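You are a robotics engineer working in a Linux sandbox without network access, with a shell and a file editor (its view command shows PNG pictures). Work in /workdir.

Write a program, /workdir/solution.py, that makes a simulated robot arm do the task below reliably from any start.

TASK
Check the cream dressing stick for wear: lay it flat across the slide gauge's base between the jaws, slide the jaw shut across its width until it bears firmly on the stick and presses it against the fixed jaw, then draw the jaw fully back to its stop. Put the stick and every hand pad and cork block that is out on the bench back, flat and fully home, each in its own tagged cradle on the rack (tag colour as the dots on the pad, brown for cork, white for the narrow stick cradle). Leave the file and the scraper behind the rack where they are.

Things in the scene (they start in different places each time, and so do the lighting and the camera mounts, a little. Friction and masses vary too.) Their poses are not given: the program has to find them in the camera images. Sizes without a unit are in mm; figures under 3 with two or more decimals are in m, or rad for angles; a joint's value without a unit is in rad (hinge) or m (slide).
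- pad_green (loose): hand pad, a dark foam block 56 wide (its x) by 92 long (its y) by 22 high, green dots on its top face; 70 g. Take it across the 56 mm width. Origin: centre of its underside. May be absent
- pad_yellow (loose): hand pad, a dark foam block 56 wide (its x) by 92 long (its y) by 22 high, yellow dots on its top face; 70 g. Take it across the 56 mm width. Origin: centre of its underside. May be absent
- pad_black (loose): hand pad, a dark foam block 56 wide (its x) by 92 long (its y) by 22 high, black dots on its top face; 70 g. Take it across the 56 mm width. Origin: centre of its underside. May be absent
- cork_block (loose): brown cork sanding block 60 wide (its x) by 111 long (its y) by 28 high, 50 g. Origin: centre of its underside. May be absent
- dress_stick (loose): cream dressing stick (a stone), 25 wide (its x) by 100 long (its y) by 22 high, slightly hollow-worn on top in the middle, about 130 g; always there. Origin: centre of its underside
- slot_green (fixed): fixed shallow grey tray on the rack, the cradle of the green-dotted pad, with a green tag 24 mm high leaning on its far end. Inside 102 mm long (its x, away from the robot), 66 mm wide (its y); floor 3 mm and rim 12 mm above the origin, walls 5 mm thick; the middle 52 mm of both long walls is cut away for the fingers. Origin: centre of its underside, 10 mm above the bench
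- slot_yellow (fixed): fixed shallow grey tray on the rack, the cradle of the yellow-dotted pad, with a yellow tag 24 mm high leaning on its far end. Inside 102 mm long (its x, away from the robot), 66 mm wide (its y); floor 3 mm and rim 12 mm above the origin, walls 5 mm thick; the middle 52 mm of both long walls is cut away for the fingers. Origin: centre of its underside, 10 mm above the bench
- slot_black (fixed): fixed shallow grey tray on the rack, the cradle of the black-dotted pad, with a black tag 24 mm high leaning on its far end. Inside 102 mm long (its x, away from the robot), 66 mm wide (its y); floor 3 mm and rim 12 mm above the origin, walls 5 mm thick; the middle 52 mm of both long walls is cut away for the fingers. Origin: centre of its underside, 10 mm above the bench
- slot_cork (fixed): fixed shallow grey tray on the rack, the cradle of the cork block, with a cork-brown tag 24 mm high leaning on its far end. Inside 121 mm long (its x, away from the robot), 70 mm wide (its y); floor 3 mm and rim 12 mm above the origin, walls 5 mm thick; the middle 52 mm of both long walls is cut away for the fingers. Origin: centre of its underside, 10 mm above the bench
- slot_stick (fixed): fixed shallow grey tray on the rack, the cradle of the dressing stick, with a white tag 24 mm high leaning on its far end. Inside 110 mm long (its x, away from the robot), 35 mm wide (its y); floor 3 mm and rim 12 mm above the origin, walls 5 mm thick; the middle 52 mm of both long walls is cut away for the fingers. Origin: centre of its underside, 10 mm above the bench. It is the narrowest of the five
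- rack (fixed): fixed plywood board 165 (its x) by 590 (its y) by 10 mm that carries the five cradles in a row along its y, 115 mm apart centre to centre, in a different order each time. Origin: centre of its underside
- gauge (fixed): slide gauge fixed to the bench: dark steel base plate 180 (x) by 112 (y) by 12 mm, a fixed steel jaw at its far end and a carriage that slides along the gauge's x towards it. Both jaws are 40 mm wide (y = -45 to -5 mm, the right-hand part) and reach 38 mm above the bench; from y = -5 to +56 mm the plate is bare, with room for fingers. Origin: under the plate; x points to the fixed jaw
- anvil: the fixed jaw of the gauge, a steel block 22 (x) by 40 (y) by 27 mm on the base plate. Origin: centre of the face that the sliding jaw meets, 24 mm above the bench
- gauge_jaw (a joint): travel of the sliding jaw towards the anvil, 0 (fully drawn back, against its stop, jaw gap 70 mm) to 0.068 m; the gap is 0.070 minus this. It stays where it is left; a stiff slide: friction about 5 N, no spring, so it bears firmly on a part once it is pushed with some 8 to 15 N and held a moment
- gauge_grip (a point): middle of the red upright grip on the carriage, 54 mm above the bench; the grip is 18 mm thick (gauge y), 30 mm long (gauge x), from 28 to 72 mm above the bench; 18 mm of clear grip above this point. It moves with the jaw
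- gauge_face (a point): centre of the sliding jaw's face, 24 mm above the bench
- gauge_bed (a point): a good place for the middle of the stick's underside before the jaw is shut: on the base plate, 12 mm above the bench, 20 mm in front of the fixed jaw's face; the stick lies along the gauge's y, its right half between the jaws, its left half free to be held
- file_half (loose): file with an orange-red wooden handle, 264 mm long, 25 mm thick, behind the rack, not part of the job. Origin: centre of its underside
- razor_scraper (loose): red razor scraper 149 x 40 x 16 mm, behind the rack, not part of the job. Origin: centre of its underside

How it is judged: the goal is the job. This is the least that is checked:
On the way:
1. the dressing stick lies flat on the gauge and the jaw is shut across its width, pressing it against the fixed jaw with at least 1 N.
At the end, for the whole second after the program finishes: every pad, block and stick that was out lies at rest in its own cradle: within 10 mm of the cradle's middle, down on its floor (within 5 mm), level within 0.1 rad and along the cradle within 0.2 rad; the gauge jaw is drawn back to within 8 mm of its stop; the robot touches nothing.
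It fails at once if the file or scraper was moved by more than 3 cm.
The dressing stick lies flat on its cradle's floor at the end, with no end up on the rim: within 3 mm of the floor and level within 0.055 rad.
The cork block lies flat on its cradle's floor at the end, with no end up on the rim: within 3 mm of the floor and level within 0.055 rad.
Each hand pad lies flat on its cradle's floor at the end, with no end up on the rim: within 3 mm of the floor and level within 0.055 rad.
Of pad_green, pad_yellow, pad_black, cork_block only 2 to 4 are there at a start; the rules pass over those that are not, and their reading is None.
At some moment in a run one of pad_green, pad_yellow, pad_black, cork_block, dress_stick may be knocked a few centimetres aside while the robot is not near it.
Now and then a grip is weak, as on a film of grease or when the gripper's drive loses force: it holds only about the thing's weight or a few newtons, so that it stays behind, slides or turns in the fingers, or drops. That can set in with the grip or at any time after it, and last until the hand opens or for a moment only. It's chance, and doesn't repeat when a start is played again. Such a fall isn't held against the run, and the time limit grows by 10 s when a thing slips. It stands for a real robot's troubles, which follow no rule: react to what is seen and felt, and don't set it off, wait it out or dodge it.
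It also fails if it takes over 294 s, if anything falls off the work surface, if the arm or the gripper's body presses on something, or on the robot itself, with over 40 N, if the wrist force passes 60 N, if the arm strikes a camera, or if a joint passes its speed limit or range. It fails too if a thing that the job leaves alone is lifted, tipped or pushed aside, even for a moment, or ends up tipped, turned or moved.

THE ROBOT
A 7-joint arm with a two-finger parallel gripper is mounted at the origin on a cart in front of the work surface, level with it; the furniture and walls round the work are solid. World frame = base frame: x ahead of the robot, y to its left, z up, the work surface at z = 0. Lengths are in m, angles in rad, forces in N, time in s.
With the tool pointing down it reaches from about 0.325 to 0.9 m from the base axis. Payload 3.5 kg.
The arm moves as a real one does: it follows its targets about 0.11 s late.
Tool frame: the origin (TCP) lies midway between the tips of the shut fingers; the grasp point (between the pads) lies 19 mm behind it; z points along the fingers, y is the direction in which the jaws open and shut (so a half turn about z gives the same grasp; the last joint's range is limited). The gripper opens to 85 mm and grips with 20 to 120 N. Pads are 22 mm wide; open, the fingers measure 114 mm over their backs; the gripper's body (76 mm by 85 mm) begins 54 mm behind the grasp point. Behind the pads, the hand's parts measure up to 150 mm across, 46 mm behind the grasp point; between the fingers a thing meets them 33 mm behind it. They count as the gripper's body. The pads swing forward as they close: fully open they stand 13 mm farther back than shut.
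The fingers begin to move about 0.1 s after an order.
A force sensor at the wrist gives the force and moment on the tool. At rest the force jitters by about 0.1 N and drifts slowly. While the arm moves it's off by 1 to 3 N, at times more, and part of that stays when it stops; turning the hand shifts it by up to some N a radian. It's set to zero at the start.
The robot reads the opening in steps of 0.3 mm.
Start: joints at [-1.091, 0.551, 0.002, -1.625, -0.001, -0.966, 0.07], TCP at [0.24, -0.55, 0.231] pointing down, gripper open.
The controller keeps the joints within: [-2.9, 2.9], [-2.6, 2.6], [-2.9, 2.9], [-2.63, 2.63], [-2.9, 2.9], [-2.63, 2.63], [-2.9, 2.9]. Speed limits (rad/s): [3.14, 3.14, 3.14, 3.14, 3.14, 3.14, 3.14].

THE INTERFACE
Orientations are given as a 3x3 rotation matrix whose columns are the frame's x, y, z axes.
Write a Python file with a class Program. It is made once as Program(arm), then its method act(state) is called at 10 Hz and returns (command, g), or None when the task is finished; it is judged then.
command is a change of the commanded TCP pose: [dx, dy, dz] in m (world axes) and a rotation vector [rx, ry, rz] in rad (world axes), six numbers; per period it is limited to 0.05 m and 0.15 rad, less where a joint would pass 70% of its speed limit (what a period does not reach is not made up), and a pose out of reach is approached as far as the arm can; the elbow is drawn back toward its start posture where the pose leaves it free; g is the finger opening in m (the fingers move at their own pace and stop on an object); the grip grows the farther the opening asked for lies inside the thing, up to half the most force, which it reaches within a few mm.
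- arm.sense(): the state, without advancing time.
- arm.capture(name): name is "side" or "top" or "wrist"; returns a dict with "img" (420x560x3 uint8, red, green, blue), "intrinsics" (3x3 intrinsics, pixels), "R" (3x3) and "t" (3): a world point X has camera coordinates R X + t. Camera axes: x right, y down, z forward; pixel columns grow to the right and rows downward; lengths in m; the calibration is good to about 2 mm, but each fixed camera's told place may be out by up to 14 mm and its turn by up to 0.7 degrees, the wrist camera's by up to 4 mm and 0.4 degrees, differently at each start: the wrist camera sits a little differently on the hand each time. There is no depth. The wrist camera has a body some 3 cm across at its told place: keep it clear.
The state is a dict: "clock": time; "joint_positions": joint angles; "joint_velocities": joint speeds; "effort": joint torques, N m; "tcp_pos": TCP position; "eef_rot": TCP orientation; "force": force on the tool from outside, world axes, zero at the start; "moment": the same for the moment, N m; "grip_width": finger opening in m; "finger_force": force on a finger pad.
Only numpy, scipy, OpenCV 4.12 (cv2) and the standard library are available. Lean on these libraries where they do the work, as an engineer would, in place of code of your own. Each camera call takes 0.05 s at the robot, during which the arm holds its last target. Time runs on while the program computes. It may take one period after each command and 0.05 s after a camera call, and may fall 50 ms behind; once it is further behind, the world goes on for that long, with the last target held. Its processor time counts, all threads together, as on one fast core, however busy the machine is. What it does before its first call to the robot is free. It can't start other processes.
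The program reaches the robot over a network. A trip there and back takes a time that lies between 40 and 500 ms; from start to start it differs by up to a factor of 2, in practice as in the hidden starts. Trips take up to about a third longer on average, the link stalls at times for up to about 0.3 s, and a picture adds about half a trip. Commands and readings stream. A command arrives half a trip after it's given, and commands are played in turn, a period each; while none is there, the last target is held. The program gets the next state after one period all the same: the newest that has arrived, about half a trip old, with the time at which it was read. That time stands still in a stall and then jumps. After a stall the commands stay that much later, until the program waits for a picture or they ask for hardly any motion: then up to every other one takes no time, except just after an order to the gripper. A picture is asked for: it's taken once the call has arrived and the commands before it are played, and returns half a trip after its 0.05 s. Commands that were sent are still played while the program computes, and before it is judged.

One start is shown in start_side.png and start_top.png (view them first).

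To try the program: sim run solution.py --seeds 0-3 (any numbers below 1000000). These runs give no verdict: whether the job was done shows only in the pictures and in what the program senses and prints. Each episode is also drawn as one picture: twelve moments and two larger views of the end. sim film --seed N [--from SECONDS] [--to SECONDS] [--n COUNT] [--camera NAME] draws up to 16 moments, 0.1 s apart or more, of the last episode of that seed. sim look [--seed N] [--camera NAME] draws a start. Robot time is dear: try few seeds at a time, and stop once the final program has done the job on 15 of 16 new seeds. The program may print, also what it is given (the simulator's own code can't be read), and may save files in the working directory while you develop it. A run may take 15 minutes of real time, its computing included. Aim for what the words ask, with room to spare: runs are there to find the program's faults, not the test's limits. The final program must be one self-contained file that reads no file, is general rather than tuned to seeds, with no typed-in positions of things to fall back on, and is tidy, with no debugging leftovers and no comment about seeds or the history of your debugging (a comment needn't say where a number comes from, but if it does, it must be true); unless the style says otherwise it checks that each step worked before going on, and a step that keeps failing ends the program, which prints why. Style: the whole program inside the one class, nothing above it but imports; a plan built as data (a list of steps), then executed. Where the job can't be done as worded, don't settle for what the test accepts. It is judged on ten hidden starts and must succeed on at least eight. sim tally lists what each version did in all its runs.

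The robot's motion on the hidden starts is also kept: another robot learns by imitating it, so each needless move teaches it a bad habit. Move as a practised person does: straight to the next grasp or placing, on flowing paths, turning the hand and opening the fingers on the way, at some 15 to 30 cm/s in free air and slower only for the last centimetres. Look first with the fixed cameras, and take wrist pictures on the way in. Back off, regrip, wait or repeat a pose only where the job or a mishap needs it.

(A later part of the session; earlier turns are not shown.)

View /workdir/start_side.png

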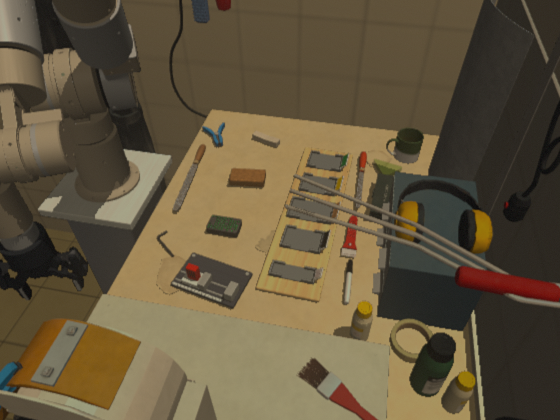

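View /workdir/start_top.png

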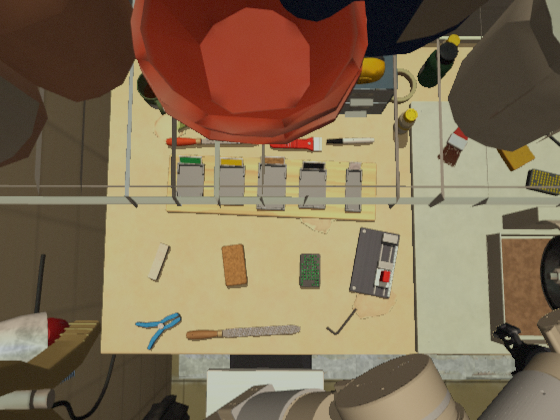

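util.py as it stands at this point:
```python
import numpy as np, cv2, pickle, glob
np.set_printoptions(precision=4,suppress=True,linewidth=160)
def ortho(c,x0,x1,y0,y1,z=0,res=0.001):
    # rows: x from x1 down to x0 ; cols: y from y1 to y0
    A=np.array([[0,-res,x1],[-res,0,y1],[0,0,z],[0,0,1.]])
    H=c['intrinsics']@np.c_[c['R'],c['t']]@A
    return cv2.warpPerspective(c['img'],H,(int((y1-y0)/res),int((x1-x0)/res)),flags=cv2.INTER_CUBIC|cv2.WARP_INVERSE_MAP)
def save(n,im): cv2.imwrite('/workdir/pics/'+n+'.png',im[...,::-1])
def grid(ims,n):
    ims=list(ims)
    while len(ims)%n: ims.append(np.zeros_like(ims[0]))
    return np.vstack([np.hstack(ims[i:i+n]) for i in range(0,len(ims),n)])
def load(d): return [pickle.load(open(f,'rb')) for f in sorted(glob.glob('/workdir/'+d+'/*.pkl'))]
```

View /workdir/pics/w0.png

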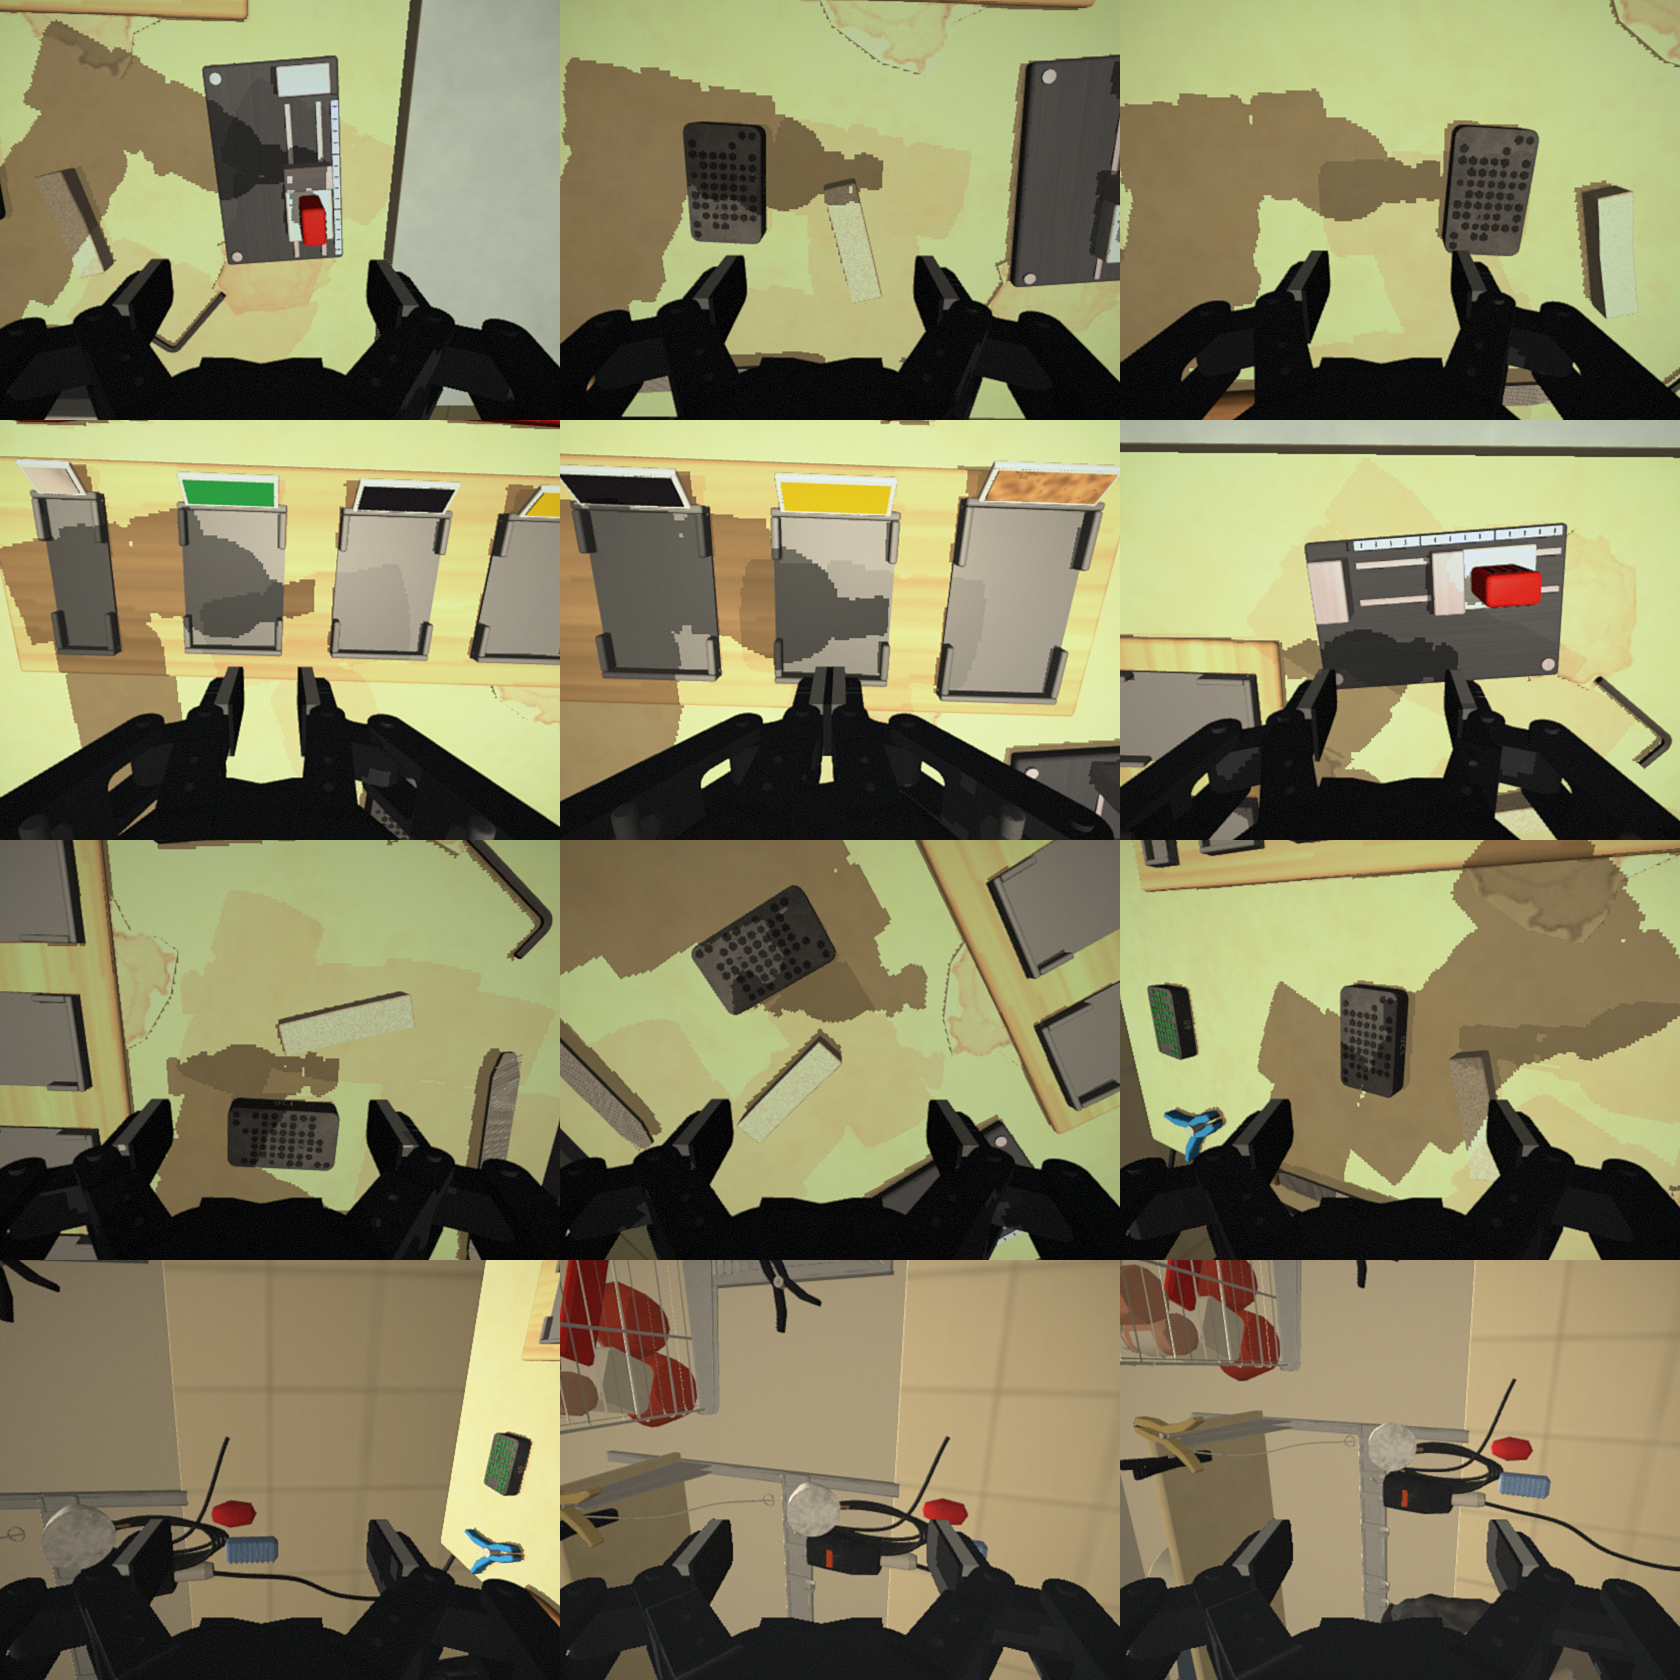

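```bash
cd /workdir; cat > kin.py <<'E'
from util import *
from scipy.spatial.transform import Rotation as Ro
from scipy.optimize import least_squares
L,P=load('d1')[0]
Q=np.array([l[0]['joint_positions'] for l in L])[::3];X=np.array([l[0]['tcp_pos'] for l in L])[::3];E=np.array([l[0]['eef_rot'] for l in L])[::3]
import itertools
for sg in itertools.product([1,-1],repeat=5):
    ax=np.array([[0,0,1],[0,1,0],[0,0,sg[0]],[0,sg[1],0],[0,0,sg[2]],[0,sg[3],0],[0,0,sg[4]]],float)
    R=Ro.identity(len(Q));Rs=[]
    for j in range(7): R=R*Ro.from_rotvec(Q[:,j:j+1]*ax[j]);Rs.append(R.as_matrix())
    T=R.inv()*Ro.from_matrix(E); e=(T*T[0].inv()).magnitude().max()
    if e<.05:
        print(sg,e,T[0].as_matrix())
        A=np.concatenate([np.tile(np.eye(3),(len(Q),1,1))[:,:,2:]]+[Rs[0][:,:,:2],Rs[1][:,:,[0,2]],Rs[2][:,:,:2],Rs[3][:,:,[0,2]],Rs[4][:,:,:2],Rs[5][:,:,[0,2]],Rs[6][:,:,:2]],2).reshape(-1,15)
        s,r,_,sv=np.linalg.lstsq(A,X.ravel(),rcond=None);print(s,np.abs(A@s-X.ravel()).max(),sv)
W=[p for p in P if p['name']=='wrist'][2::2]
def tri(obs):
    A=[];
    for c,(u,v) in obs:
        M=c['intrinsics']@np.c_[c['R'],c['t']];A+=[u*M[2]-M[0],v*M[2]-M[1]]
    A=np.array(A);return np.linalg.lstsq(A[:,:3],-A[:,3],rcond=None)[:2]
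a,b,c=W[9:12]
print('cyl',tri([(a,(79,279)),(b,(253,250)),(c,(272,186))]))
print('nozzle',tri([(a,(213,312)),(b,(355,304)),(c,(364,240))]))
print('label',tri([(b,(270,299)),(c,(285,238))]))
print('blue',tri([(a,(277,290)),(c,(429,227))]))
print('red',tri([(a,(233,252)),(b,(385,251)),(c,(392,188))]))
print('rod',tri([(a,(228,178)),(b,(388,178)),(c,(394,120))]))
T=[p for p in P if p['name']!='wrist']
save('a',grid([T[i]['img'] for i in (0,1,2,3,4,5,6,7,8,9,18,19)],4))
E
python3 kin.py
```

View /workdir/pics/a.png

```text
(1, -1, 1, -1, 1) 1.0531692693263726e-15 [[-1.     -0.0003 -0.    ]
 [ 0.0003 -1.     -0.    ]
 [-0.     -0.      1.    ]]
[ 0.3439  0.      0.1172 -0.      0.5265  0.     -0.0943  0.      0.3921  0.     -0.0643 -0.      0.3379 -0.      0.    ] 5.551115123125783e-16 [22.5276 19.9164 17.663   7.3433  6.0866  4.2296  3.4138  2.7132  1.6012  1.1206  1.0341  0.7938  0.4979  0.4208  0.2145]
cyl (array([0.3196, 0.2888, 0.683 ]), array([0.1501]))
nozzle (array([0.1888, 0.3815, 0.4989]), array([0.6787]))
label (array([0.1854, 0.3456, 0.6724]), array([0.003]))
blue (array([0.2392, 0.3705, 0.3724]), array([0.0758]))
red (array([0.3117, 0.3858, 0.4523]), array([1.4042]))
rod (array([0.4475, 0.4137, 0.4597]), array([0.4454]))
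```

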